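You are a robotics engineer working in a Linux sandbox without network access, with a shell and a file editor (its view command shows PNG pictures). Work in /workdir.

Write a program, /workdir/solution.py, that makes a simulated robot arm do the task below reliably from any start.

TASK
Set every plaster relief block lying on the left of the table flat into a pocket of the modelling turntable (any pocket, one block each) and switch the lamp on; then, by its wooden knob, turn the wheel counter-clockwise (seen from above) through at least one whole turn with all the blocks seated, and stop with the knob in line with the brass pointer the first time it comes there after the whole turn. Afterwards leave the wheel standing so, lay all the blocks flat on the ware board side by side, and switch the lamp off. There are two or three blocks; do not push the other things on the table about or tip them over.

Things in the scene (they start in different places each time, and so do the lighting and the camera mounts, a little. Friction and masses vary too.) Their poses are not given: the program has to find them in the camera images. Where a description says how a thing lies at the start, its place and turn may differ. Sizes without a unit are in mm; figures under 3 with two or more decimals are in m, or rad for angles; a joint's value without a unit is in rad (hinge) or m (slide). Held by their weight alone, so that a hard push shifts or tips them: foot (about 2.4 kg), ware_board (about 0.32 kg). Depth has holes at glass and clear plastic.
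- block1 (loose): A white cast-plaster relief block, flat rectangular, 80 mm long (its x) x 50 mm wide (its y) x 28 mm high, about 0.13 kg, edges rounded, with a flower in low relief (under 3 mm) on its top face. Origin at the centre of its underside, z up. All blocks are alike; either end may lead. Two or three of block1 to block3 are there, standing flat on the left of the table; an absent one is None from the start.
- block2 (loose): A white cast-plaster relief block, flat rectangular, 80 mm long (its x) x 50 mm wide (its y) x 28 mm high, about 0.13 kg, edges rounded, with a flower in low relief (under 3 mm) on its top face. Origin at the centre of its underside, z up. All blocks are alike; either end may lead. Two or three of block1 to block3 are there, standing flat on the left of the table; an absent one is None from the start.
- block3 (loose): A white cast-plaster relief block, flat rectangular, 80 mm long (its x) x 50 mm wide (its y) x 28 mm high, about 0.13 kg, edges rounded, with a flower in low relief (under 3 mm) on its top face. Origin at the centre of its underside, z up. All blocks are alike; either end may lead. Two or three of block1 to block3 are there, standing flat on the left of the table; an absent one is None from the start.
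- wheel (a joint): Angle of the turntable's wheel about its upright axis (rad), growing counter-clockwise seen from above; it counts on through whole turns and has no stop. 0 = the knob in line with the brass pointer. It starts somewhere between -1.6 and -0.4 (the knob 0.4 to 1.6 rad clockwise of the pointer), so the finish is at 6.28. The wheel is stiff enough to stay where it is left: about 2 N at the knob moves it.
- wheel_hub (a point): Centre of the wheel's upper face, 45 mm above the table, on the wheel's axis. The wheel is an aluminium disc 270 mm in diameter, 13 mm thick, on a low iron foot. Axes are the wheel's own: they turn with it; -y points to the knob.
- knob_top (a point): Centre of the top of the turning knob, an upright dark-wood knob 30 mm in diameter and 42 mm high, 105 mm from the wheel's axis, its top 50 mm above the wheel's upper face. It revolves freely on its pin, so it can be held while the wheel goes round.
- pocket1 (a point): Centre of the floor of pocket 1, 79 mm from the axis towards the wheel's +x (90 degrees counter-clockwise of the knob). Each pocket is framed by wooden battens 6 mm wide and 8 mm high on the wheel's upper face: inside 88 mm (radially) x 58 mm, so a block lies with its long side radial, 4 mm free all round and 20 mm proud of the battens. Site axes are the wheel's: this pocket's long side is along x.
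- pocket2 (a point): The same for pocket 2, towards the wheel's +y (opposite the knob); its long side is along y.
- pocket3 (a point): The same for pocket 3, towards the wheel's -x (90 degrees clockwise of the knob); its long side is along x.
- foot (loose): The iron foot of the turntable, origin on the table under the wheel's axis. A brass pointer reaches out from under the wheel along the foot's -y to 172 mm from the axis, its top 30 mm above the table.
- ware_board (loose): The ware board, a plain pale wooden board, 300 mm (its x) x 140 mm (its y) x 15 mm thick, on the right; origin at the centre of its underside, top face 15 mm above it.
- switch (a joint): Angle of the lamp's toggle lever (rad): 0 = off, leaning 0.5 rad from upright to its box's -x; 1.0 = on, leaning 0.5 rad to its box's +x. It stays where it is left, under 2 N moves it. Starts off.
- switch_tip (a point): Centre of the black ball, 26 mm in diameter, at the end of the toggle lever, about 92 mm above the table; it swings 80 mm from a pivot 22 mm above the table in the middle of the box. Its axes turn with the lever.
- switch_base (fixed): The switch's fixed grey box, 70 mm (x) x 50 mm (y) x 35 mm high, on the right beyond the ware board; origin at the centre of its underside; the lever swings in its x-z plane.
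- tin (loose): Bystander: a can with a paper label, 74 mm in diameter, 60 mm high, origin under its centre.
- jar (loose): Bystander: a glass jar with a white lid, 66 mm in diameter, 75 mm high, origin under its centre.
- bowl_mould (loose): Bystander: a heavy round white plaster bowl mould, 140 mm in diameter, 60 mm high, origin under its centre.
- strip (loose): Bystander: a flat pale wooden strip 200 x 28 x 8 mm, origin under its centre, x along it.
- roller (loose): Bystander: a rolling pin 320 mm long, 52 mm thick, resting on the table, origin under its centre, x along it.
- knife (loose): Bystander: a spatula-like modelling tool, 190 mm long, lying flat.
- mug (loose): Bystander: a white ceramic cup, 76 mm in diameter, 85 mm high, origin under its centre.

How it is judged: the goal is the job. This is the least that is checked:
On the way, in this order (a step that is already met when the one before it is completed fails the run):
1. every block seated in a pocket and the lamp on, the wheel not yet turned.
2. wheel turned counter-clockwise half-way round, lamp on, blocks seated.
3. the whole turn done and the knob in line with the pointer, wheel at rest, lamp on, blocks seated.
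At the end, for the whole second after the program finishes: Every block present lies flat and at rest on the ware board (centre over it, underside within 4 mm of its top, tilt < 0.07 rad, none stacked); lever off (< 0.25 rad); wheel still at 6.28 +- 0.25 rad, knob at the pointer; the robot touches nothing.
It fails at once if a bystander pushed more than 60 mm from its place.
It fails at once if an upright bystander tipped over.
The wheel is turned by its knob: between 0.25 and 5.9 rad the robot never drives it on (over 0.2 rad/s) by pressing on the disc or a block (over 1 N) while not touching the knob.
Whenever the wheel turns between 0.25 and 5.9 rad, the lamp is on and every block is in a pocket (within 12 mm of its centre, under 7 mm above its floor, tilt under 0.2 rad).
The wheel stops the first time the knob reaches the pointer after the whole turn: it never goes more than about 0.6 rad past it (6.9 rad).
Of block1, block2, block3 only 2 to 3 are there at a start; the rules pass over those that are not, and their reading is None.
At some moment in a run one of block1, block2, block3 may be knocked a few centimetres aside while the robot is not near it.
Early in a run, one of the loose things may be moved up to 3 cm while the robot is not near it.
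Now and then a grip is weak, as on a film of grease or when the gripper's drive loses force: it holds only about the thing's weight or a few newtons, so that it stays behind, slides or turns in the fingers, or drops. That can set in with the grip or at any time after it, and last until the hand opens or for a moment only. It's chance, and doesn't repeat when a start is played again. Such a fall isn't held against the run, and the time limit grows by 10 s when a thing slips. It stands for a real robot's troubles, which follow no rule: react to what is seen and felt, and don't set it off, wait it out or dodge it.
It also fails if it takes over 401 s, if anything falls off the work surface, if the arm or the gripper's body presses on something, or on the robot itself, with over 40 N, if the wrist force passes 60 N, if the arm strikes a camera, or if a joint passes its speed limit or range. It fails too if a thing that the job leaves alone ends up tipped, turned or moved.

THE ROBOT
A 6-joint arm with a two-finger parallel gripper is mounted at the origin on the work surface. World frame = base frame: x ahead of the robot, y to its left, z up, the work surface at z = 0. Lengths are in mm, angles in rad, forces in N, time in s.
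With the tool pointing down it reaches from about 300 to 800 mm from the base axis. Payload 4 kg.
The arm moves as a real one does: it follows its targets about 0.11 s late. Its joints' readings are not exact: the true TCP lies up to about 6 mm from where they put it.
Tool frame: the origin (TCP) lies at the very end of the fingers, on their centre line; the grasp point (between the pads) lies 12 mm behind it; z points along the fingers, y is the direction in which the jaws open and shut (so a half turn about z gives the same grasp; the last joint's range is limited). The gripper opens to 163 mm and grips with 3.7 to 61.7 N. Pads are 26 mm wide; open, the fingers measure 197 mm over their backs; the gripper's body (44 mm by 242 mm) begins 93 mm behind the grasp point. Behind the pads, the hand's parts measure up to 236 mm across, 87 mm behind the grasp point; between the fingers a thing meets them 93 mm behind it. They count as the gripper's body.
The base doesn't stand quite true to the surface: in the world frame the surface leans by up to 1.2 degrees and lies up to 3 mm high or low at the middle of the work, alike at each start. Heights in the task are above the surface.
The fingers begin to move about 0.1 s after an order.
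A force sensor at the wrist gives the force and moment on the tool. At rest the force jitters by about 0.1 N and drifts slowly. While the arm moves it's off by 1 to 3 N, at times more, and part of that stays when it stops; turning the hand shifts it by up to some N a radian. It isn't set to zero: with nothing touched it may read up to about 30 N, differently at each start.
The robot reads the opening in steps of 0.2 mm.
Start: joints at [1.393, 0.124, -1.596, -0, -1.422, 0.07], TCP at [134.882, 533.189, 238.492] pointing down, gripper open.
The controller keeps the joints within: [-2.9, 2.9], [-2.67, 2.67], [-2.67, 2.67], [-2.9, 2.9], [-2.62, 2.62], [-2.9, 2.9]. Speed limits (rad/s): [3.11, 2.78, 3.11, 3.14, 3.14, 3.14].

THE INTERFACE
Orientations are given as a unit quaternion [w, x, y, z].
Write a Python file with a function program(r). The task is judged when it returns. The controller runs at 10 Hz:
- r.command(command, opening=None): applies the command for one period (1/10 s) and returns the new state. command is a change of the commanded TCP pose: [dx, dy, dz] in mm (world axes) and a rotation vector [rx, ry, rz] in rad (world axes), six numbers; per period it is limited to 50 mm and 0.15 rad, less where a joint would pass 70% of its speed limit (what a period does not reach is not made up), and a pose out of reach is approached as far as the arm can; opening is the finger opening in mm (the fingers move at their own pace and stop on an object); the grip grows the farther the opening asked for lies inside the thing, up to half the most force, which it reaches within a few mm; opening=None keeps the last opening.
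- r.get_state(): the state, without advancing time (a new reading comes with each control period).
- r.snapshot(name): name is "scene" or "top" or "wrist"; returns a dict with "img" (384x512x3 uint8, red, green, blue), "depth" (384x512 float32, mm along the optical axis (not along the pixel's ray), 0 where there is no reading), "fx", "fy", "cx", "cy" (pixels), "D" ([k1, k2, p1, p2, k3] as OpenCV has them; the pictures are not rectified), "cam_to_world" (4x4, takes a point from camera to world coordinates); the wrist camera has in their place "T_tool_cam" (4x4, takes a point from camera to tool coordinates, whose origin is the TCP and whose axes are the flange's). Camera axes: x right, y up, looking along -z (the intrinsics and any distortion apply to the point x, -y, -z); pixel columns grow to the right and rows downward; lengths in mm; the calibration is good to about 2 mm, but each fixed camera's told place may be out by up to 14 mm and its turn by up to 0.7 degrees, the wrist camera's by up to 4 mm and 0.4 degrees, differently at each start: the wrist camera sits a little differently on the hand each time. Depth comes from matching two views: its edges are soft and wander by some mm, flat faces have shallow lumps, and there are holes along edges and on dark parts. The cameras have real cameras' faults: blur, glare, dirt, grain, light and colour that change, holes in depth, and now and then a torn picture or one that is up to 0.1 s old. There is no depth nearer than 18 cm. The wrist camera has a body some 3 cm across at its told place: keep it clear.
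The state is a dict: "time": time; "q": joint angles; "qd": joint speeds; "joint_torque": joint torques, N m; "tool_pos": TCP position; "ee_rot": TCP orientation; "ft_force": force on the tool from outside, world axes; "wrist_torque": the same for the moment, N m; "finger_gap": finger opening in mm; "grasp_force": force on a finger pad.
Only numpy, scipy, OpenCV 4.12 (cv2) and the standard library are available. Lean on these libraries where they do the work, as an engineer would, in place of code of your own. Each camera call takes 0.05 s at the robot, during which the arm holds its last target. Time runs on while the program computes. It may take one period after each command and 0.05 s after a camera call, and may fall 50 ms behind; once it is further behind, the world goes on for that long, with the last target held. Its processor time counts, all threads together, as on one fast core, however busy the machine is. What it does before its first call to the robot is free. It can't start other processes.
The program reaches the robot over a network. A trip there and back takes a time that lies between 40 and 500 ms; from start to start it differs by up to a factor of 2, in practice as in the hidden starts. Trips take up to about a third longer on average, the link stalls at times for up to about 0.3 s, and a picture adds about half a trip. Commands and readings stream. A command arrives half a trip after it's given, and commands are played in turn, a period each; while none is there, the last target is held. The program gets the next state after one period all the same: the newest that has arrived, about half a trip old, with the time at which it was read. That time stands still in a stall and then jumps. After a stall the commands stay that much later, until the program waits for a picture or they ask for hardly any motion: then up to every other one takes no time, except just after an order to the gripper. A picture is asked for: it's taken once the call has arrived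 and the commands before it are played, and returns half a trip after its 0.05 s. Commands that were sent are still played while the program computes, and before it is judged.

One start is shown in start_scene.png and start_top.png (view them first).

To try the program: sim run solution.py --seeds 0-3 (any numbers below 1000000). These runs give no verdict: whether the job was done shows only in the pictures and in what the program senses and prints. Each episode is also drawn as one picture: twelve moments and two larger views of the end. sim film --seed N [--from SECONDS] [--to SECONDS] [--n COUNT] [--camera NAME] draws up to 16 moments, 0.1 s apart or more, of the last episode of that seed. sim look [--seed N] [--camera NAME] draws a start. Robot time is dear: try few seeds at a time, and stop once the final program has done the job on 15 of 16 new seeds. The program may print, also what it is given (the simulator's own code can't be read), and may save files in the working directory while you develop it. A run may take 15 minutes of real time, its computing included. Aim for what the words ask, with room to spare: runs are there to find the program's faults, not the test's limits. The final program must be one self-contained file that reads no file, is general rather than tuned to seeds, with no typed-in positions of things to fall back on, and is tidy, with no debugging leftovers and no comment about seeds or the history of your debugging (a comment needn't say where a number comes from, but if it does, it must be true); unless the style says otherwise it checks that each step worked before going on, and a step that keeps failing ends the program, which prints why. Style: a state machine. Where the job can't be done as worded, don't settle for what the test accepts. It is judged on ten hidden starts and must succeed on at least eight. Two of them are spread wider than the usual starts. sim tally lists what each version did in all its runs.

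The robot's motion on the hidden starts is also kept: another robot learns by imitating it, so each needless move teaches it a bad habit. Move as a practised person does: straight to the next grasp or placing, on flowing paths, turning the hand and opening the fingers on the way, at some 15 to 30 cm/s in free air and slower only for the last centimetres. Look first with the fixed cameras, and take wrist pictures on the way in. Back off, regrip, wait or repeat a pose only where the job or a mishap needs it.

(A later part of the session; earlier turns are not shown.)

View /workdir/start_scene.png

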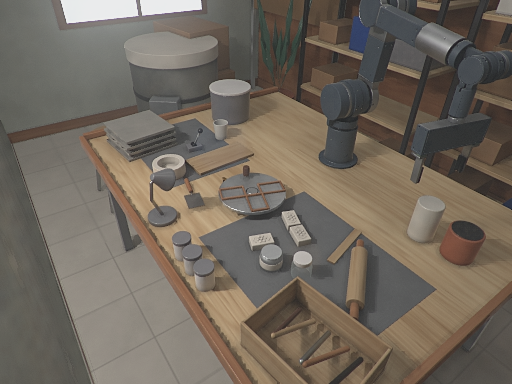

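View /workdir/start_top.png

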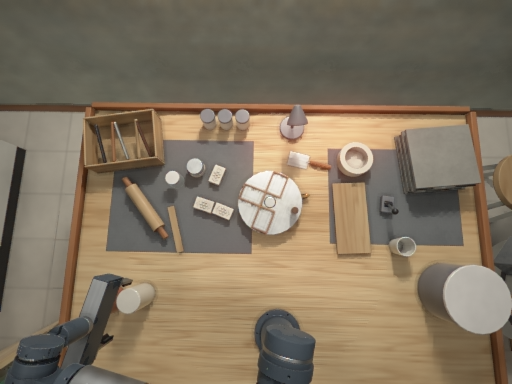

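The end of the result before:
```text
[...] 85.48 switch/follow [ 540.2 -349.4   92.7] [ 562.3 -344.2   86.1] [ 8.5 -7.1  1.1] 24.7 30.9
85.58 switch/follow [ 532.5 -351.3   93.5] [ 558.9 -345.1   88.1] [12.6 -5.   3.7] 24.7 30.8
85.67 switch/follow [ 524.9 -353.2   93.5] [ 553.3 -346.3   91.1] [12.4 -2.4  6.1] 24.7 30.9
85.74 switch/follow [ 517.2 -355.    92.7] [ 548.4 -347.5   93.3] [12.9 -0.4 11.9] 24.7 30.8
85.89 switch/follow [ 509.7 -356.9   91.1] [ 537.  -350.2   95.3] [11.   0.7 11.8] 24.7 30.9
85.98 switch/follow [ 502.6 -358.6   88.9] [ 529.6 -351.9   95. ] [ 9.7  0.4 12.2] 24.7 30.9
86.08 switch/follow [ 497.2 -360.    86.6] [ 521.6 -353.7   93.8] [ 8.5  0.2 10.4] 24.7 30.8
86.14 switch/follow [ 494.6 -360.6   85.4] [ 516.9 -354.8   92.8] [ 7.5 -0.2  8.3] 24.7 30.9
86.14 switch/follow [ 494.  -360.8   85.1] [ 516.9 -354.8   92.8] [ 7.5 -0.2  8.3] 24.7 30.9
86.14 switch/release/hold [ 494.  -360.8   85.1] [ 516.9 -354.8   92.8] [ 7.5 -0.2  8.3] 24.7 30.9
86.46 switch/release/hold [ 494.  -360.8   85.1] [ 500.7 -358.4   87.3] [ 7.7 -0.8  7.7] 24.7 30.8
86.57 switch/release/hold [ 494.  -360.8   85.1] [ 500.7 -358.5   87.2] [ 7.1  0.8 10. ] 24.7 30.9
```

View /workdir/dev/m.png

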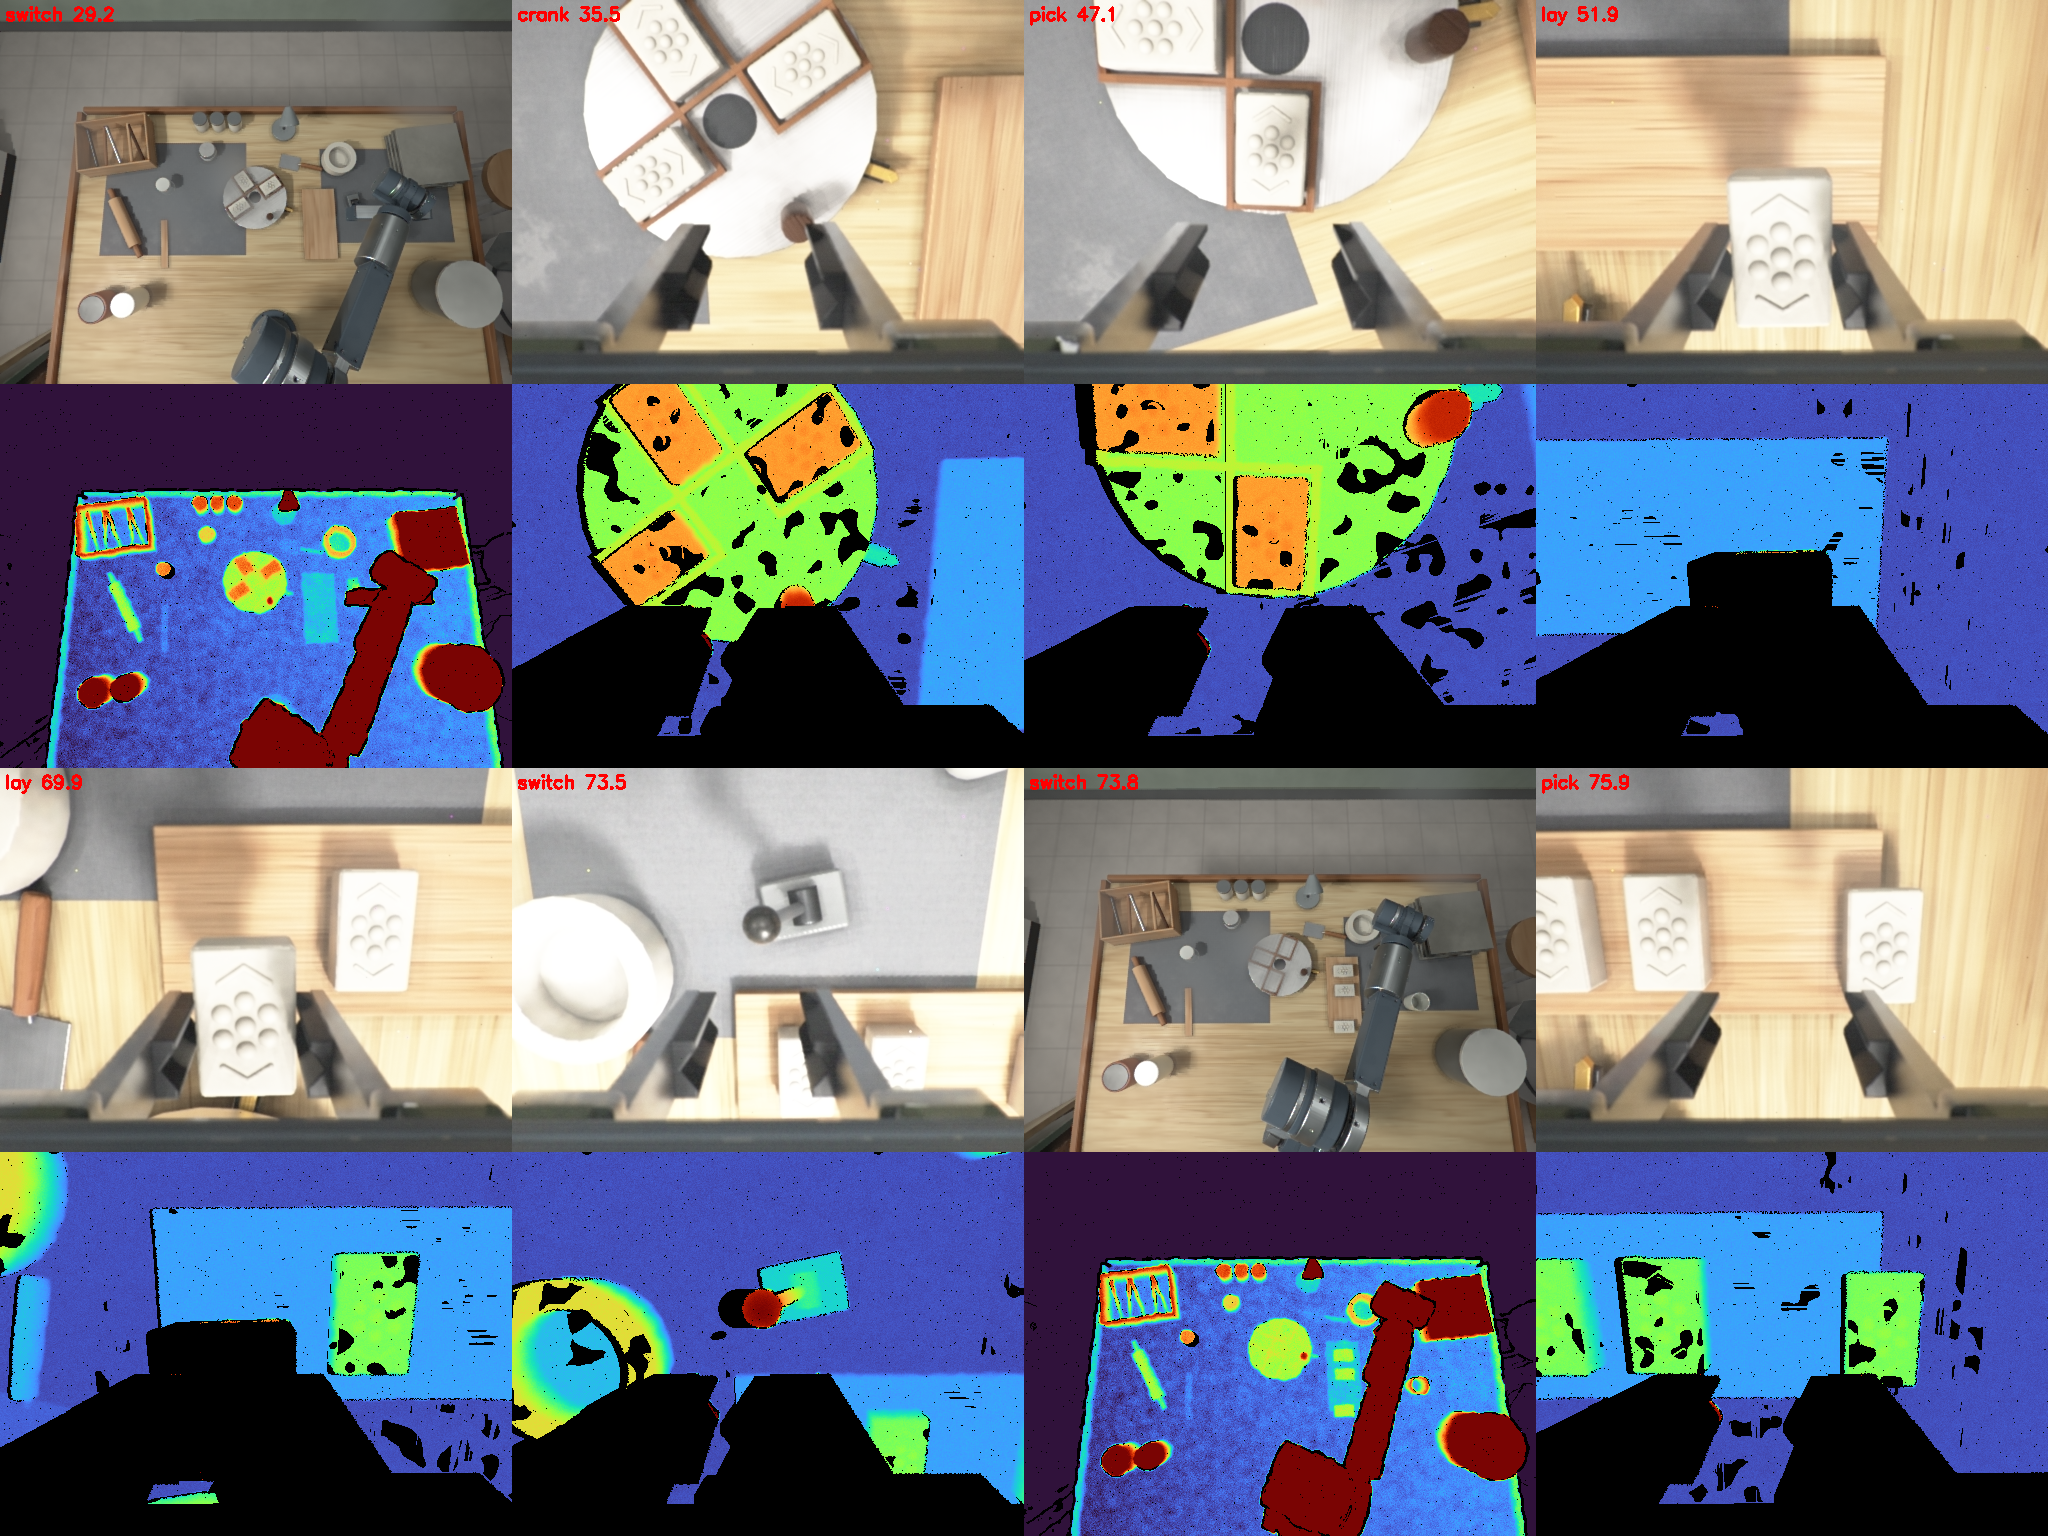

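```bash
cd /workdir; PYTHONPATH=dev python3 - <<'E'
from ed import Ed
with Ed() as rep:
    rep('''SQUEEZE = 12.0              # how far inside a block the opening is asked
KNOB_OPENING, KNOB_GRIP = 50.0, 17.0
BALL_OPENING, BALL_GRIP = 44.0, 17.0
''','''FIRM, LIGHT = 8.0, 2.0      # how far inside a thing the opening is asked; a light grip yields to a push
BLOCK_OPENING, KNOB_OPENING, BALL_OPENING = 66.0, 50.0, 44.0
''')
    rep('KNOB_RADIUS, KNOB_HEIGHT = 105.0, 95.0','KNOB_RADIUS, KNOB_HEIGHT, KNOB_DIAMETER = 105.0, 95.0, 30.0')
    rep('270.0, 110.0, 80.0, 35.0','270.0, 120.0, 90.0, 35.0')
    rep('''        self.empty_below = None     # while holding: a finger gap under this means it is gone
''','''        self.held_width = None
''')
    rep('''        return self.empty_below is not None and self.state["finger_gap"] < self.empty_below

    def grip(self, opening, empty_below):
        self.opening, self.empty_below = opening, empty_below
        self.hold(4)

    def release(self, opening):
        self.opening, self.empty_below = opening, None
        self.hold(3)
''','''        """True once the fingers have closed on nothing."""
        return (self.held_width is not None and self.state["grasp_force"] < 1
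                and self.state["finger_gap"] < self.held_width - 0.75 * LIGHT)

    def grip(self, width, squeeze):
        self.opening, self.held_width = width - squeeze, width
        self.hold(4)

    def release(self, opening):
        """Opens the fingers; True if they held the thing to the end."""
        self.opening, held = opening, not self.lost_grip()
        for _ in range(3):
            self.hold(1)
            held = held and not self.lost_grip()
        self.held_width = None
        return held
''')
    rep('''    return boxes[np.argmax(scores)].centre if''','''    return boxes[np.argmax(scores)] if''')
    rep('"""Centre of the switch\'s box in','"""The switch\'s box in')
    rep('''def find_wheel(view''','''def find_blocks_roughly(view, table, centres):
    """Blocks lying flat on the table in a top picture."""
    faces = find_rectangles(view, table.raised(BLOCK_HEIGHT), (BLOCK_LENGTH, BLOCK_WIDTH), centres, 7, 11, 12, count=4)
    return [face for face in faces
            if face.agreement * face.seen > 0.48 and lies_flat(view, table, face.centre, face.yaw)]


def find_wheel(view''')
    rep('''def hand_rotation(''','''def work_area(step):
    """A grid over the table in front of the robot, as far as the hand reaches."""
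    points = grid((450, 0), (400, 750), step)
    return points[np.abs(distance(points, (0, 0)) - 550) < 300]


def hand_rotation(''')
s=open('solution.py').read()
s=s[:s.index('# ---------------------------------------------------------------- the job')]+'''# ---------------------------------------------------------------- the job

class State(Enum):
    SURVEY = auto()
    CHOOSE = auto()
    PICK = auto()
    SEAT = auto()
    SWITCH = auto()
    CRANK = auto()
    LAY = auto()
    CONFIRM = auto()
    PUT_BACK = auto()
    INSPECT = auto()
    SEARCH = auto()
    SEARCH_FROM_TOP = auto()
    DONE = auto()


@dataclass
class Grasp:
    block: Block
    width: float
    turn: float             # the hand's yaw less the block's: 0 across it, a right angle along it
    shift: float            # of the hand from the block's centre, along the pads
    opening: float
    pose: np.ndarray

    def pose_over(self, support, centre, yaw):
        """The hand, at that yaw, with the block all but resting on the support at centre."""
        return support.pose(centre + self.shift * unit(yaw), GRIP_HEIGHT + 0.5, yaw)


class Job:
    """Each state is a method that acts, checks the result and returns the next state."""

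    def __init__(self, robot):
        self.robot = robot
        self.arm = Arm(robot)
        self.failures = Counter()
        self.mount = None               # the wrist camera on the hand
        self.table = Plane((0, 0, 0))   # as the wrist camera saw it last
        self.top_shift = np.zeros(2)    # takes the top camera's x, y to the arm's
        self.top_aligned = False
        self.first_heights = None       # the first top picture without the blocks and the wheel
        self.scenery = None             # x, y and height of the standing things
        self.wheel = self.board = self.box = None
        self.blocks = []
        self.grasp = None
        self.missing = None             # a block that has to be looked for
        self.searched = []
        self.finish = None              # the knob's bearing at the end of the turn
        self.on_bearing = None          # where the lever leans when the lamp is on
        self.lamp_on = self.turned = self.knob_astray = False

    def run(self):
        state = State.SURVEY
        while state is not State.DONE:
            state = getattr(self, state.name.lower())()

    def report(self, message):
        print(f"{self.arm.state['time']:6.1f} s  {message}")

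    def failed(self, reason, next_state=State.CHOOSE):
        self.report(reason)
        self.failures[reason] += 1
        if self.failures[reason] >= MAX_FAILURES:
            raise Stuck(f"{reason} ({MAX_FAILURES} times)")
        return next_state

    # ------------------------------------------------------------ the job's states

    def survey(self):
        """Calibrates the wrist camera and finds everything with the top camera."""
        if self.mount is None:
            self.mount = calibrated_mount(self.robot.snapshot("wrist"), self.arm.state["finger_gap"])
        if self.mount is None:
            return self.failed("the fingertips are not seen in the wrist picture", State.SURVEY)
        view, table = self.look_from_top()
        self.wheel = find_wheel_roughly(view, table, work_area(10))
        if self.wheel is None:
            return self.failed("the wheel is not found", State.SURVEY)
        spots = work_area(14)
        self.board = find_board(view, table, spots[spots[:, 1] < self.wheel.centre[1]])
        if self.board is None:
            return self.failed("the ware board is not found", State.SURVEY)
        spots = work_area(7)
        self.box = find_switch_roughly(view, table, spots[spots[:, 1] < self.board.centre[1] - BOARD_SIZE[1] / 2])
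        if self.box is None:
            return self.failed("the switch is not found", State.SURVEY)
        self.blocks = []
        self.add_blocks(view, table)
        if len(self.blocks) < 2:
            return self.failed("fewer than two blocks are found", State.SURVEY)
        self.map_scenery(view, table)
        self.report(f"found {len(self.blocks)} blocks, the wheel, the board and the switch")
        return State.CHOOSE

    def choose(self):
        """Picks the next thing to do from what has been done."""
        if self.missing:
            return State.SEARCH
        if self.knob_astray:
            return State.CRANK
        if any(block.place is None for block in self.blocks):
            return State.PICK
        if not self.turned:
            return State.CRANK if self.lamp_on else State.SWITCH
        return State.SWITCH if self.lamp_on else State.CONFIRM

    def pick(self):
        """Takes a block that is not where it belongs: one gone astray first, otherwise the nearest."""
        loose = [block for block in self.blocks if block.place is None]
        block = min(loose, key=lambda b: (not b.astray, distance(b.centre, self.arm.pose)))
        yaw = self.arm.easiest_yaw(block.centre, block.yaw)
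        if not self.travel_to_look(np.r_[block.centre, yaw, 0, 0], 70, BLOCK_OPENING):
            return self.failed("the hand bumped on its way to a block")
        view = self.look_from_wrist()
        if self.turned and len(loose) == len(self.blocks) and not block.astray:
            if not self.check_knob(find_wheel(view, self.table, self.wheel)):
                return self.failed("the knob is not at the pointer")
        seen = [b for b in find_blocks(view, self.table, block.centre, 65) if not self.is_placed_one(b)]
        if not seen:
            self.missing = block
            return self.failed("a block is not where it was")
        if not block.astray:
            block = min(loose, key=lambda b: distance(b.centre, seen[0].centre))
        if not self.top_aligned:
            self.align_top(np.clip((seen[0].centre - block.centre)[:2], -20, 20))
        block.centre, block.yaw, block.top = seen[0].centre, seen[0].yaw, seen[0].top
        grasp = self.best_grasp(view, block)
        self.arm.opening = grasp.opening
        if not self.descend(grasp.pose):
            return self.failed("the fingers bumped on their way down to a block")
        self.arm.grip(grasp.width, FIRM)
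        self.grasp = grasp
        return State.LAY if self.turned else State.SEAT

    def seat(self):
        """Carries the held block to the handiest free pocket and sets it in."""
        def pose_in(index):
            centre, yaw = self.wheel.pocket(index)
            return self.grasp.pose_over(self.wheel.face, centre, self.arm.easiest_yaw(centre, yaw + self.grasp.turn))

        def effort(index):
            pose = pose_in(index)
            return (distance(pose, self.arm.pose) + 100 * abs(pose[3] - self.arm.pose[3])
                    + 20 * max(40 - self.headroom(pose), 0) + 1000 * self.is_covered(index))

        self.wheel.face = self.table.raised(WHEEL_HEIGHT)
        index = min({1, 2, 3} - {block.place for block in self.blocks}, key=effort)
        if not self.travel_to_look(pose_in(index), 60 + 40 * self.failures["the pockets are not seen"]):
            return self.carrying_failed(State.SEAT)
        view = self.look_from_wrist()
        wheel = find_wheel(view, self.table, self.wheel)
        if wheel is None:
            return self.failed("the pockets are not seen", State.SEAT)
        self.wheel = wheel
        return self.set_down(view, wheel.face, pose_in(index), index)

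    def switch(self):
        """Checks the work from the top while the arm is out of the way, then throws the lever by its ball."""
        if not self.travel_to_switch():
            return self.failed("the hand bumped on its way to the switch")
        view = self.look_from_wrist()
        lever = find_lever(view, self.table, self.box.centre)
        if lever is None:
            return self.failed("the switch is not seen")
        pivot, lean, ball = lever
        if self.on_bearing is None:
            self.on_bearing = self.box.yaw = lean + np.pi
            self.align_top(pivot[:2] - self.box.centre)
        if not self.review_from_top():
            return self.failed("the top camera shows something out of place")

        bearing_on = self.on_bearing + wrap(lean - self.on_bearing, np.pi)
        towards = self.table.axes @ unit(bearing_on)
        start = np.arctan2((ball - pivot) @ towards, (ball - pivot) @ self.table.normal)
        angles = np.linspace(start, (LEVER_LEAN - 0.03) * (-1 if self.lamp_on else 1), 20)
        arc = LEVER_LENGTH * (np.outer(np.sin(angles), towards) + np.outer(np.cos(angles), self.table.normal))
        tips = ball + arc - arc[0] - [0, 0, 9]
        yaw = self.arm.easiest_yaw(ball, bearing_on + np.pi / 2)
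        swing = np.array([[*tip, yaw, *self.table.tilt] for tip in tips])
        if not self.descend(swing[0]):
            return self.failed("the fingers bumped on their way down to the lever")
        self.arm.grip(2 * BALL_RADIUS, LIGHT)
        swung = self.arm.follow(timed(swing, LEVER_SPEED), force_limit=30)
        if not (self.arm.release(BALL_OPENING) and swung):
            return self.failed("the lever did not go over")
        self.lamp_on = not self.lamp_on
        self.report(f"the lamp is {'on' if self.lamp_on else 'off'}")
        return State.CHOOSE

    def crank(self):
        """Checks the seating, takes the knob and leads it round to the pointer."""
        if not self.travel_over_wheel(KNOB_OPENING):
            return self.failed("the hand bumped on its way to the knob")
        view = self.look_from_wrist()
        wheel = find_wheel(view, self.table, self.wheel, 0.18 if self.finish is None else 0.6)
        if wheel is None:
            return self.failed("the wheel is not seen")
        self.wheel = wheel
        if self.finish is None:
            pointer = find_pointer(view, self.table, wheel, wheel.knob + np.arange(0.1, 2.0, 0.02))
            if pointer is None:
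                return self.failed("the pointer is not seen")
            self.finish = pointer + 2 * np.pi
        if not self.turned and not self.check_placed(view, wheel.face):
            return self.failed("a block is not seated")
        if not self.descend(wheel.face.pose(wheel.knob_centre(), KNOB_HEIGHT - WHEEL_HEIGHT - 20, 0.0)):
            return self.failed("the fingers bumped on their way down to the knob")
        free_force = self.arm.state["ft_force"]
        self.arm.grip(KNOB_DIAMETER, LIGHT)
        arrived = self.lead_knob(free_force)
        held = self.arm.release(KNOB_OPENING)
        for block in self.blocks:
            if not self.turned:
                self.note_position(block, *wheel.pocket(block.place))
        if not (arrived and held):
            return self.failed("the knob did not come round")
        for block in self.blocks:
            if not self.turned:
                block.place = None
        self.turned, self.knob_astray = True, False
        self.report("the knob stands at the pointer")
        return State.CHOOSE

    def lay(self):
        """Carries the held block to the farthest free slot on the board and lays it down."""
        index = max(set(range(len(self.blocks))) - {block.place for block in self.blocks},
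                    key=lambda i: distance(self.slot(i)[0], self.wheel.centre) - 1000 * self.is_covered(i))
        centre, yaw = self.slot(index)
        yaw = self.arm.easiest_yaw(centre, yaw + self.grasp.turn)
        if not self.travel_to_look(self.grasp.pose_over(self.table.raised(BOARD_HEIGHT), centre, yaw), 60):
            return self.carrying_failed(State.LAY)
        view = self.look_from_wrist()
        points, expected = view.cloud(3), self.table.raised(BOARD_HEIGHT)
        surface = expected.fitted(points[distance(points, centre) < 120], 6)
        if surface is expected or surface.slope > 0.05:
            return self.failed("the board is not seen under the block", State.LAY)
        return self.set_down(view, surface, self.grasp.pose_over(surface, centre, yaw), index)

    def confirm(self):
        """Lifts the hand clear and sees that the lever is off and everything else still in place."""
        if not self.travel_to_switch():
            return self.failed("the hand bumped on its way up")
        lever = find_lever(self.look_from_wrist(), self.table, self.box.centre)
        if lever is None:
            return self.failed("the switch is not seen")
        pivot, _, ball = lever
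        if (ball - pivot)[:2] @ unit(self.on_bearing) > -LEVER_LENGTH * np.sin(LEVER_LEAN - 0.15):
            self.lamp_on = True
            return self.failed("the lever is not off")
        if not self.review_from_top():
            return self.failed("the top camera shows something out of place")
        self.report("the job is done")
        return State.DONE

    # ------------------------------------------------------------ the states for mishaps

    def put_back(self):
        """Returns the held block to where it came from, to free the hand."""
        if not (self.travel_to_look(self.grasp.pose, 50) and self.lower_block(self.grasp.pose)):
            return self.carrying_failed(State.PUT_BACK)
        self.arm.release(self.grasp.opening)
        self.grasp.block.astray, self.grasp = False, None
        return State.INSPECT

    def inspect(self):
        """Looks over the wheel or the board for the block that is in the way."""
        if self.turned:
            yaw = self.arm.easiest_yaw(self.board.centre, self.board.yaw + np.pi / 2)
            self.travel_to_look(self.table.pose(self.board.centre, 0, yaw), 170, BLOCK_OPENING)
        else:
            self.travel_over_wheel(BLOCK_OPENING)
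        view = self.look_from_wrist()
        if not self.turned:
            self.wheel = find_wheel(view, self.table, self.wheel, 0.4) or self.wheel
        self.check_placed(view, self.table.raised(BOARD_HEIGHT if self.turned else WHEEL_HEIGHT))
        return State.CHOOSE

    def search(self):
        """Looks for the missing block from higher up, round where it should be."""
        block = self.missing
        self.travel_to_look(self.table.pose(block.centre, 0, self.arm.pose[3]), 170, BLOCK_OPENING)
        if self.relocate(self.look_from_wrist(), block, 180):
            self.missing, self.searched = None, []
            return State.CHOOSE
        return self.failed("the missing block is not under the hand", State.SEARCH_FROM_TOP)

    def search_from_top(self):
        """Gets the arm out of the top camera's way and finds what stands where nothing stood at first."""
        self.travel_to_switch()
        self.arm.hold(2)
        view, table = self.look_from_top()
        height = np.nan_to_num(table.height(view.points))
        expected = np.where(distance(view.points, self.wheel.centre) < WHEEL_RADIUS + 10,
                            WHEEL_HEIGHT, self.first_heights)
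        arm = cv2.dilate((height > 140).astype(np.uint8), np.ones((9, 9), np.uint8)) > 0
        count, labels = cv2.connectedComponents(((height > expected + 19) & ~arm).astype(np.uint8))
        known = self.searched + [self.wheel.knob_centre(), self.box.centre]
        known += [block.centre[:2] for block in self.blocks if block is not self.missing]
        spots = [np.median(view.points[labels == label], axis=0)[:2]
                 for label in np.flatnonzero(np.bincount(labels.ravel(), minlength=count) > 45) if label > 0]
        spots = [spot for spot in spots if distance(np.array(known), spot).min() > 25 and 250 < distance(spot, (0, 0)) < 820]
        if not spots:
            return self.failed("the missing block is not seen from the top", State.SEARCH)
        spot = min(spots, key=lambda s: distance(s, self.missing.centre))
        self.searched.append(spot)
        self.note_position(self.missing, spot, self.missing.yaw)
        return State.SEARCH

    # ------------------------------------------------------------ handling

    def best_grasp(self, view, block):
        """Across the middle if the fingers have room there, otherwise the next best."""
        points = view.cloud(2)
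        points = points[distance(points, block.centre) < 100].astype(float)
        own = outside(local(points, block.centre, block.yaw), (BLOCK_LENGTH / 2, BLOCK_WIDTH / 2)) < 4
        obstacles = points[~own]
        options = []
        for width, turn, shift, spare, cost in (
                (BLOCK_WIDTH, 0, 0, 16, 0), (BLOCK_WIDTH, 0, 0, 10, 1), (BLOCK_WIDTH, 0, 10, 10, 2),
                (BLOCK_WIDTH, 0, -10, 10, 2), (BLOCK_LENGTH, np.pi / 2, 0, 12, 3),
                (BLOCK_WIDTH, 0, 20, 8, 4), (BLOCK_WIDTH, 0, -20, 8, 4)):
            yaw = self.arm.easiest_yaw(block.centre, block.yaw + turn)
            pose = block.top.pose(block.centre[:2] + shift * unit(yaw), GRIP_HEIGHT - BLOCK_HEIGHT, yaw)
            room = finger_room(obstacles, pose, width + spare)
            options.append((cost + 3 * max(4 - room, 0), Grasp(block, width, turn, shift, width + spare, pose)))
            if options[-1][0] == 0:
                break
        return min(options, key=lambda option: option[0])[1]

    def lower_block(self, pose):
        """Lowers the held block in a light grip; True if it got all the way down."""
        self.arm.opening = self.grasp.width - LIGHT
        arrived = self.descend(pose, force_limit=8)
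        return not self.arm.lost_grip() and (arrived or self.arm.pose[2] < pose[2] + 3)

    def set_down(self, view, support, pose, index):
        """Puts the held block in its place if the picture shows that to be free."""
        block, (centre, yaw) = self.grasp.block, self.place(index)
        if not self.check_placed(view, support):
            self.report("a block has left its place")
        points = view.cloud(2)
        points = points[distance(points, centre) < 70].astype(float)
        points = points[(support.height(points) > 15) & (points[:, 2] < self.arm.pose[2] - 30)]
        under = outside(local(points, centre, yaw), (BLOCK_LENGTH / 2, BLOCK_WIDTH / 2)) < 2
        if under.sum() > 20 or finger_room(points, pose, self.grasp.opening) < -1 or self.is_covered(index):
            return self.failed("the place for a block is not free", State.PUT_BACK)
        arrived = self.lower_block(pose)
        if self.arm.lost_grip():
            return self.carrying_failed(State.CHOOSE)
        held = self.arm.release(self.grasp.opening)
        self.grasp = None
        block.centre, block.yaw = support.raised(BLOCK_HEIGHT).lift(centre), yaw
        block.astray = not (arrived and held)
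        if block.astray:
            return self.failed("a block did not go down cleanly")
        block.place = index
        self.report(f"a block lies {'on the board' if self.turned else f'in pocket {index}'}")
        return State.CHOOSE

    def carrying_failed(self, retry):
        if not self.arm.lost_grip():
            return self.failed("the hand bumped while carrying a block", retry)
        block, position = self.grasp.block, self.arm.state["tool_pos"]
        self.arm.opening, self.arm.held_width, self.grasp = self.grasp.opening, None, None
        block.astray = True
        if distance(position, block.centre) > 30:
            self.note_position(block, position[:2], self.arm.pose[3])
            self.missing = block
        return self.failed("a block slipped out of the fingers")

    def lead_knob(self, free_force):
        """Moves the held knob along its circle, giving way to radial and upright force so that the foot stays put."""
        arm, wheel = self.arm, self.wheel
        radius, height = KNOB_RADIUS, wheel.face.height(arm.pose[:3])
        arc = np.zeros((2, 6))
        arc[:, 0] = KNOB_RADIUS * np.array([wheel.knob, self.finish])
        for angle in timed(arc, CRANK_SPEED, gentle_start=True, gentle_end=True)[:, 0] / KNOB_RADIUS:
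            arm.step(wheel.face.pose(wheel.centre + radius * unit(angle), height, arm.pose[3]))
            wheel.knob = angle + wrap(bearing(arm.state["tool_pos"][:2] - wheel.centre) - angle)
            force = arm.state["ft_force"] - free_force
            if arm.lost_grip() or np.linalg.norm(force) > 30:
                return False
            push = np.array([force[:2] @ unit(wheel.knob), force[2]])
            outwards, upwards = 0.012 * (push - np.clip(push, -1.5, 1.5))
            wheel.centre = wheel.centre + outwards * unit(wheel.knob)
            radius, height = radius + outwards / 2, height + upwards
        wheel.knob = self.finish
        return True

    # ------------------------------------------------------------ looking and bookkeeping

    def look_from_top(self):
        """A top picture and the table's plane in it."""
        shot = self.robot.snapshot("top")
        cam_to_world = np.array(shot["cam_to_world"])
        cam_to_world[:2, 3] += self.top_shift
        view = View(shot, cam_to_world, coarse=True)
        points = view.cloud(3)
        return view, Plane((0, 0, 0)).fitted(points[distance(points, (0, 0)) < 850], 35, noise=2.5)

    def look_from_wrist(self):
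        shot = self.arm.picture("wrist")
        hand = np.eye(4)
        hand[:3, :3], hand[:3, 3] = measured_rotation(self.arm.state).as_matrix(), self.arm.state["tool_pos"]
        view = View(shot, hand @ self.mount, coarse=False)
        table = self.table.fitted(view.cloud(4), 10 if self.top_aligned else 22)
        if table.slope < 0.05:
            self.table = table
        return view

    def add_blocks(self, view, table):
        """Notes the blocks that a top picture shows on the left of the table; True if there are new ones."""
        spots, known = work_area(7), len(self.blocks)
        spots = spots[(spots[:, 1] > self.wheel.centre[1] - 60) & (distance(spots, self.wheel.centre) > WHEEL_RADIUS)]
        top = self.table.raised(BLOCK_HEIGHT)
        for face in find_blocks_roughly(view, table, spots)[:3 - known]:
            self.blocks.append(Block(top.lift(face.centre), face.yaw, top))
        return len(self.blocks) > known

    def map_scenery(self, view, table):
        """Keeps what stands on the table apart from the blocks, the wheel and the robot."""
        height = np.nan_to_num(table.height(view.points))
        for centre, radius in [(self.wheel.centre, WHEEL_RADIUS + 10)] + [(b.centre, 52) for b in self.blocks]:
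            height[(distance(view.points, centre) < radius) & ((height < 40) | (radius > WHEEL_RADIUS))] = 0
        kernel = np.ones((3, 3), np.uint8)
        self.first_heights = cv2.dilate(height, kernel)
        solid = cv2.morphologyEx(height, cv2.MORPH_OPEN, kernel)
        scenery = np.dstack([view.points[..., :2], solid])[(solid > 35) & (height < 230)][::2].astype(float)
        self.scenery = scenery[(np.abs(distance(scenery, (0, 0)) - 600) < 400) & (distance(scenery, self.arm.pose) > 130)]

    def align_top(self, correction):
        """Moves all that only the top camera has seen by the error found in it."""
        self.top_shift = self.top_shift + correction
        self.scenery[:, :2] += correction
        for thing in [self.board, self.box] + ([] if self.top_aligned else [self.wheel, *self.blocks]):
            thing.centre[:2] += correction
        self.top_aligned = True

    def review_from_top(self):
        """True if the blocks are in their places and, after the turn, the knob stands at the pointer."""
        view, table = self.look_from_top()
        if self.turned:
            knob_right = self.check_knob(find_wheel_roughly(view, table, grid(self.wheel.centre, 50, 10)))
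            return self.check_placed(view, table.raised(BOARD_HEIGHT)) and knob_right
        self.board = find_board(view, table, grid(self.board.centre, 56, 14)) or self.board
        return not (self.check_placed(view, table.raised(WHEEL_HEIGHT)) is False or self.add_blocks(view, table))

    def check_knob(self, wheel):
        """False if the wheel as just seen stands off the pointer."""
        if wheel is not None and abs(wrap(wheel.knob - self.finish)) > 0.12:
            self.wheel.knob, self.knob_astray = self.finish + wrap(wheel.knob - self.finish), True
        return not self.knob_astray

    def check_placed(self, view, support):
        """Takes back the place of each block that is seen not to lie flat in it; True if there is none."""
        astray = [block for block in self.blocks
                  if block.place is not None and not lies_flat(view, support, *self.place(block.place))]
        for block in astray:
            self.note_position(block, *self.place(block.place))
            block.place, block.astray = None, True
            block.located = not view.coarse and self.relocate(view, block, 100)
        return not astray

    def relocate(self, view, block, reach):
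        """Takes the nearest unaccounted-for block in a wrist picture for this one."""
        held = self.grasp.block if self.grasp else None
        others = [b for b in self.blocks if b not in (block, held) and b.place is None]
        for seen in find_blocks(view, self.table, block.centre, reach):
            if not (self.is_placed_one(seen) or distance(seen.centre, self.box.centre) < 40
                    or any(np.linalg.norm(seen.centre - other.centre) < 20 for other in others)):
                block.centre, block.yaw, block.top = seen.centre, seen.yaw, seen.top
                return True
        return False

    def note_position(self, block, centre, yaw):
        support = WHEEL_HEIGHT if distance(centre, self.wheel.centre) < WHEEL_RADIUS else 0
        block.centre, block.yaw = self.table.raised(support + BLOCK_HEIGHT).lift(centre), yaw

    def slot(self, index):
        """Centre and long-side bearing of a block's place on the board."""
        along = (index - (len(self.blocks) - 1) / 2) * BOARD_PITCH
        return self.board.centre + along * unit(self.board.yaw), self.board.yaw + np.pi / 2

    def place(self, index):
        return self.slot(index) if self.turned else self.wheel.pocket(index)

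    def is_placed_one(self, seen):
        return any(block.place is not None and distance(self.place(block.place)[0], seen.centre) < 20
                   and abs(block.centre[2] - seen.centre[2]) < 12 for block in self.blocks)

    def is_covered(self, index):
        """True if a stray block lies on that place, or may do so."""
        centre, yaw = self.place(index)
        for block in self.blocks:
            if block.astray and block is not self.grasp.block:
                outline = block.centre[:2] + local(rectangle_outline(BLOCK_LENGTH, BLOCK_WIDTH, 10), np.zeros(2), -block.yaw)
                gap = outside(local(outline, centre, yaw), (BLOCK_LENGTH / 2, BLOCK_WIDTH / 2)).min()
                if gap < (3 if block.located else 60):
                    return True
        return False

    # ------------------------------------------------------------ moving

    def safe_heights(self, line):
        """For each pose, the lowest z at which the hand and what it holds clear the things below."""
        held = self.grasp.block if self.grasp else None
        things = [(self.wheel.centre, WHEEL_RADIUS, WHEEL_HEIGHT + BATTEN_HEIGHT),
                  (self.wheel.knob_centre(), KNOB_DIAMETER / 2, KNOB_HEIGHT),
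                  (self.box.centre, 50, PIVOT_HEIGHT + LEVER_LENGTH + BALL_RADIUS)]
        things += [(block.centre, 30, self.table.height(block.centre)) for block in self.blocks if block is not held]
        obstacles = [self.scenery]
        for centre, radius, height in things:
            spots = grid(centre, radius, 15)
            spots = spots[distance(spots, centre) <= radius]
            obstacles.append(np.column_stack([spots, np.full(len(spots), height)]))
        obstacles = np.vstack(obstacles)
        gaps = distance(line[:, None], obstacles)
        under_fingers = np.where(gaps < 70, obstacles[:, 2], BLOCK_HEIGHT).max(axis=1) + (GRIP_HEIGHT if held else 0)
        under_body = np.where(gaps < 140, obstacles[:, 2], 0).max(axis=1) - BODY_HEIGHT
        return np.maximum(under_fingers, under_body) + CLEARANCE + [self.table.lift(pose)[2] for pose in line]

    def headroom(self, pose):
        """How far the gripper's body stays from the tall things."""
        tall = self.scenery[self.scenery[:, 2] > self.table.height(pose[:3]) + BODY_HEIGHT - 10]
        return outside(local(tall, pose, pose[3]), BODY_HALF_SIZE).min(initial=np.inf)

    def travel(self, goal, opening=None):
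        """One flowing move to the goal: up out of the spot, then as low as the things under it allow."""
        start = self.arm.pose
        shares = np.linspace(0, 1, 17)
        line = start + shares[:, None] * (goal - start)
        floor = self.safe_heights(line)
        floor[0] = max(min(floor[0], floor[1:].max()), start[2])
        floor[-1] = max(floor[-1], goal[2])
        line[:, 2] = floor
        rising = floor[0] > start[2] + 15
        corners, index = [start, line[0]] if rising else [start], 0
        while index < len(line) - 1:    # the upper hull of the floor
            slopes = (floor[index + 1:] - floor[index]) / (shares[index + 1:] - shares[index])
            index = len(line) - 1 - int(np.argmax(slopes[::-1] > slopes.max() - 4))
            corners.append(line[index])
        return self.arm.follow(timed(rounded(corners), gentle_start=rising), opening)

    def travel_to_look(self, target, height, opening=None):
        """Goes to where the wrist camera has the target pose in plain view."""
        return self.travel(np.r_[target[:2] - LOOK_BACK * unit(target[3]), target[2] + height, target[3],
                                 self.table.tilt], opening)

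    def travel_to_switch(self):
        yaw = self.arm.easiest_yaw(self.box.centre, self.box.yaw + np.pi / 2)
        side = (self.on_bearing is not None) * (1 if self.lamp_on else -1)
        ball = self.box.centre + side * LEVER_LENGTH * np.sin(LEVER_LEAN) * unit(self.box.yaw)
        return self.travel_to_look(self.table.pose(ball, PIVOT_HEIGHT + LEVER_LENGTH, yaw), 45, BALL_OPENING)

    def travel_over_wheel(self, opening):
        """The hand's long body lies across the robot's front here, which keeps it from the lamp."""
        spot = (self.wheel.centre[0] - 20, (self.wheel.centre[1] + self.wheel.knob_centre()[1]) / 2)
        return self.travel_to_look(self.table.pose(spot, 0, 0.0), 190, opening)

    def descend(self, target, force_limit=BUMP_FORCE):
        """From the looking pose over onto the target's axis and down it, gently at the end."""
        start = self.arm.pose
        level = max(start[2] - 25, min(start[2], self.safe_heights(np.linspace(start, target, 4)).max() - 20))
        over = np.array(target)
        over[:3] -= hand_rotation(target).as_matrix()[:, 2] * max(level - target[2], 30)
        return self.arm.follow(timed(rounded([start, over, target], 25), gentle_end=True), force_limit=force_limit)


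def program(r):
    try:
        Job(r).run()
    except Stuck as reason:
        print(f"Giving up: {reason}")
'''
s=s.replace('''    place: int = None       # the pocket or board slot it has been put in
''','''    place: int = None       # the pocket or board slot it has been put in
    astray: bool = False    # dropped, knocked or badly set down
    located: bool = True    # seen where it lies now
''').replace('''        return not (self.check_placed(view, table.raised(WHEEL_HEIGHT)) is False or self.add_blocks(view, table))
''','''        return self.check_placed(view, table.raised(WHEEL_HEIGHT)) and not self.add_blocks(view, table)
''')
open('solution.py','w').write(s)
E
sed -i "s/'scenery')/'scenery','first_heights')/" dev/wrap.py
cat > dev/s.py <<'E'
from lib import *
for k in sys.argv[1:]:
    log,pics=load(int(k));f0=log[0]['ft_force'];print('---',k, 'mount',pics[2]['ctx']['mount'][:3,3]-pics[2]['T_tool_cam'][:3,3])
    import itertools
    for tag,g in itertools.groupby(log,key=lambda l:l['tag'].replace('/release/hold','').replace('/descend/follow','').replace('/grip/hold','/g')):
        g=list(g);F=np.array([l['ft_force']-f0 for l in g])
        if np.abs(F).max()>7 or 'lead' in tag or tag=='switch/follow' or 'lower' in tag:print('%.1f'%g[0]['time'],tag,F.min(0),F.max(0),'gap %.1f grip %.1f'%(g[-1]['finger_gap'],g[-1]['grasp_force']))
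E
sim run dev/wrap.py --seeds 1-3; python3 dev/s.py -3 -2 -1
```

```text
seed 1: ran (68.83 s, 0.44 s of it while the program computed)
  peaks (forces smoothed over 0.04 s; joint_speed as a share of its limit): {'wrist_N': 28.68, 'joint_speed': 0.35}
  printed:
       0.0 s  found 3 blocks, the wheel, the board and the switch
       9.7 s  a block lies in pocket 2
      18.8 s  a block lies in pocket 3
      28.1 s  a block lies in pocket 1
      35.2 s  the lamp is on
      47.7 s  the knob stands at the pointer
      49.7 s  a block is not where it was
      50.8 s  the missing block is not under the hand
      64.0 s  a block lies on the board
    Traceback (most recent call last):
      File "/workdir/dev/wrap.py", line 19, in program
        try: w.job.run()
             ~~~~~~~~~^^
      File "solution.py", line 664, in run
        state = getattr(self, state.name.lower())()
      File "solution.py", line 727, in pick
        seen = [b for b in find_blocks(view, self.table, block.centre, 65) if not self.is_placed_one(b)]
                           ~~~~~~~~~~~^^^^^^^^^^^^^^^^^^^^^^^^^^^^^^^^^^^^
      File "solution.py", line 425, in find_blocks
        for match in find_rectangles(view, top, (BLOCK_LENGTH, BLOCK_WIDTH),
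                     ~~~~~~~~~~~~~~~^^^^^^^^^^^^^^^^^^^^^^^^^^^^^^^^^^^^^^^^
      File "solution.py", line 301, in find_rectangles
        core = evidence(grid((0, 0), size[1] / 3, size[1] / 6.1)[:, None] + centres)
      File "solution.py", line 183, in read
        return cv2.remap(image, pixels, None, cv2.INTER_LINEAR)
               ~~~~~~~~~^^^^^^^^^^^^^^^^^^^^^^^^^^^^^^^^^^^^^^^
    cv2.error: OpenCV(4.12.0) /io/opencv/modules/imgproc/src/imgwarp.cpp:1703: error: (-215:Assertion failed) !_map1.empty() in function 'remap'
    
    data/r1799219628_32213.pkl
seed 2: stopped at 52.07 s: the force at the wrist passed 60 N (52.07 s, 0.16 s of it while the program computed)
  peaks (forces smoothed over 0.04 s; joint_speed as a share of its limit): {'wrist_N': 60.27, 'joint_speed': 0.28}
  printed:
       0.0 s  found 3 blocks, the wheel, the board and the switch
      10.3 s  a block lies in pocket 3
      15.3 s  a block slipped out of the fingers
      22.9 s  a block lies in pocket 1
      33.3 s  a block lies in pocket 2
      40.0 s  the lamp is on
seed 3: ran (16.63 s, 0.17 s of it while the program computed)
  peaks (forces smoothed over 0.04 s; joint_speed as a share of its limit): {'wrist_N': 2.03, 'joint_speed': 0.26}
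  printed:
       0.0 s  found 3 blocks, the wheel, the board and the switch
       6.2 s  a block slipped out of the fingers
      13.3 s  a block lies in pocket 3
    Traceback (most recent call last):
      File "/workdir/dev/wrap.py", line 19, in program
        try: w.job.run()
             ~~~~~~~~~^^
      File "solution.py", line 664, in run
        state = getattr(self, state.name.lower())()
      File "solution.py", line 727, in pick
        seen = [b for b in find_blocks(view, self.table, block.centre, 65) if not self.is_placed_one(b)]
                           ~~~~~~~~~~~^^^^^^^^^^^^^^^^^^^^^^^^^^^^^^^^^^^^
      File "solution.py", line 425, in find_blocks
        for match in find_rectangles(view, top, (BLOCK_LENGTH, BLOCK_WIDTH),
                     ~~~~~~~~~~~~~~~^^^^^^^^^^^^^^^^^^^^^^^^^^^^^^^^^^^^^^^^
      File "solution.py", line 301, in find_rectangles
        core = evidence(grid((0, 0), size[1] / 3, size[1] / 6.1)[:, None] + centres)
      File "solution.py", line 183, in read
        return cv2.remap(image, pixels, None, cv2.INTER_LINEAR)
               ~~~~~~~~~^^^^^^^^^^^^^^^^^^^^^^^^^^^^^^^^^^^^^^^
    cv2.error: OpenCV(4.12.0) /io/opencv/modules/imgproc/src/imgwarp.cpp:1703: error: (-215:Assertion failed) !_map1.empty() in function 'remap'
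    
    data/r1799219533_35260.pkl
seed 1 drawn, picture: /workdir/pics/film_15_1.png
seed 2 drawn, picture: /workdir/pics/film_15_2.png
seed 3 drawn, picture: /workdir/pics/film_15_3.png
3 run
--- -3 mount [1.9 0.7 0.2]
30.9 switch/follow [-4.8 -9.   0.4] [ 1.4 -0.7  9.8] gap 24.7 grip 30.8
32.2 switch [  1.5 -10.4   1.9] [ 2.9 -9.9  6.4] gap 24.7 grip 30.8
32.5 crank/travel_to_look/travel/follow [ -1.2 -11.   -1.6] [3.6 1.3 5.4] gap 49.9 grip 0.0
37.5 crank/lead_knob [-7.1 -7.  -1.7] [ 7.1  9.6 27.5] gap 29.1 grip 30.9
44.7 crank/lead_knob/hold [-4.2 -7.4 11.6] [-4.2 -7.4 11.6] gap 29.1 grip 30.9
44.8 crank [-4.  -6.9 11. ] [-3.1 -5.7 11.7] gap 29.1 grip 30.9
85.2 switch/follow [ 0.7 -7.1  1.1] [12.9  0.7 12.2] gap 24.7 grip 30.9
86.1 switch [ 7.1 -0.8  7.7] [ 7.7  0.8 10. ] gap 24.7 grip 30.9
86.7 confirm/travel_to_look/travel/follow [-2.3 -2.4 -1.1] [ 5.9 -0.3  8.8] gap 44.0 grip 0.0
--- -2 mount [-0.6  1.3  1.1]
11.9 seat/set_down/lower_block [-0.5 -0.4 -2.3] [ 1.1  0.7 -0.5] gap 49.9 grip 30.7
--- -1 mount [ 1.1  4.  -0.3]
8.2 seat/set_down/lower_block [-1.2 -1.3 -2.5] [ 0.9  0.4 -0.6] gap 49.9 grip 30.8
17.4 seat/set_down/lower_block [-2.1  0.1 -1.3] [1.1 1.2 0.4] gap 49.9 grip 30.7
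26.7 seat/set_down/lower_block [-1.9 -0.5 -1.4] [-0.1  0.7 -0. ] gap 49.9 grip 30.8
33.8 switch/follow [-20.8  -6.7   0.3] [-1.   2.5 18.1] gap 24.7 grip 30.8
35.0 switch [-9.8 -1.3  7.2] [-8.4 -0.3  9.1] gap 24.7 grip 30.9
40.8 crank/lead_knob [ -8.3  -6.3 -11.5] [ 4.8 12.2 17.9] gap 28.9 grip 30.9
47.5 crank [-7.1 -5.7  5.2] [-6.3 -4.9  5.7] gap 28.9 grip 30.9
60.4 lay/travel_to_look/travel/follow [-1.4 -1.  -5.7] [8.  7.4 9.6] gap 49.9 grip 30.7
62.6 lay/set_down/lower_block [-1.5 -0.  -2.2] [-0.2  1.4 -0.2] gap 49.9 grip 30.7
```

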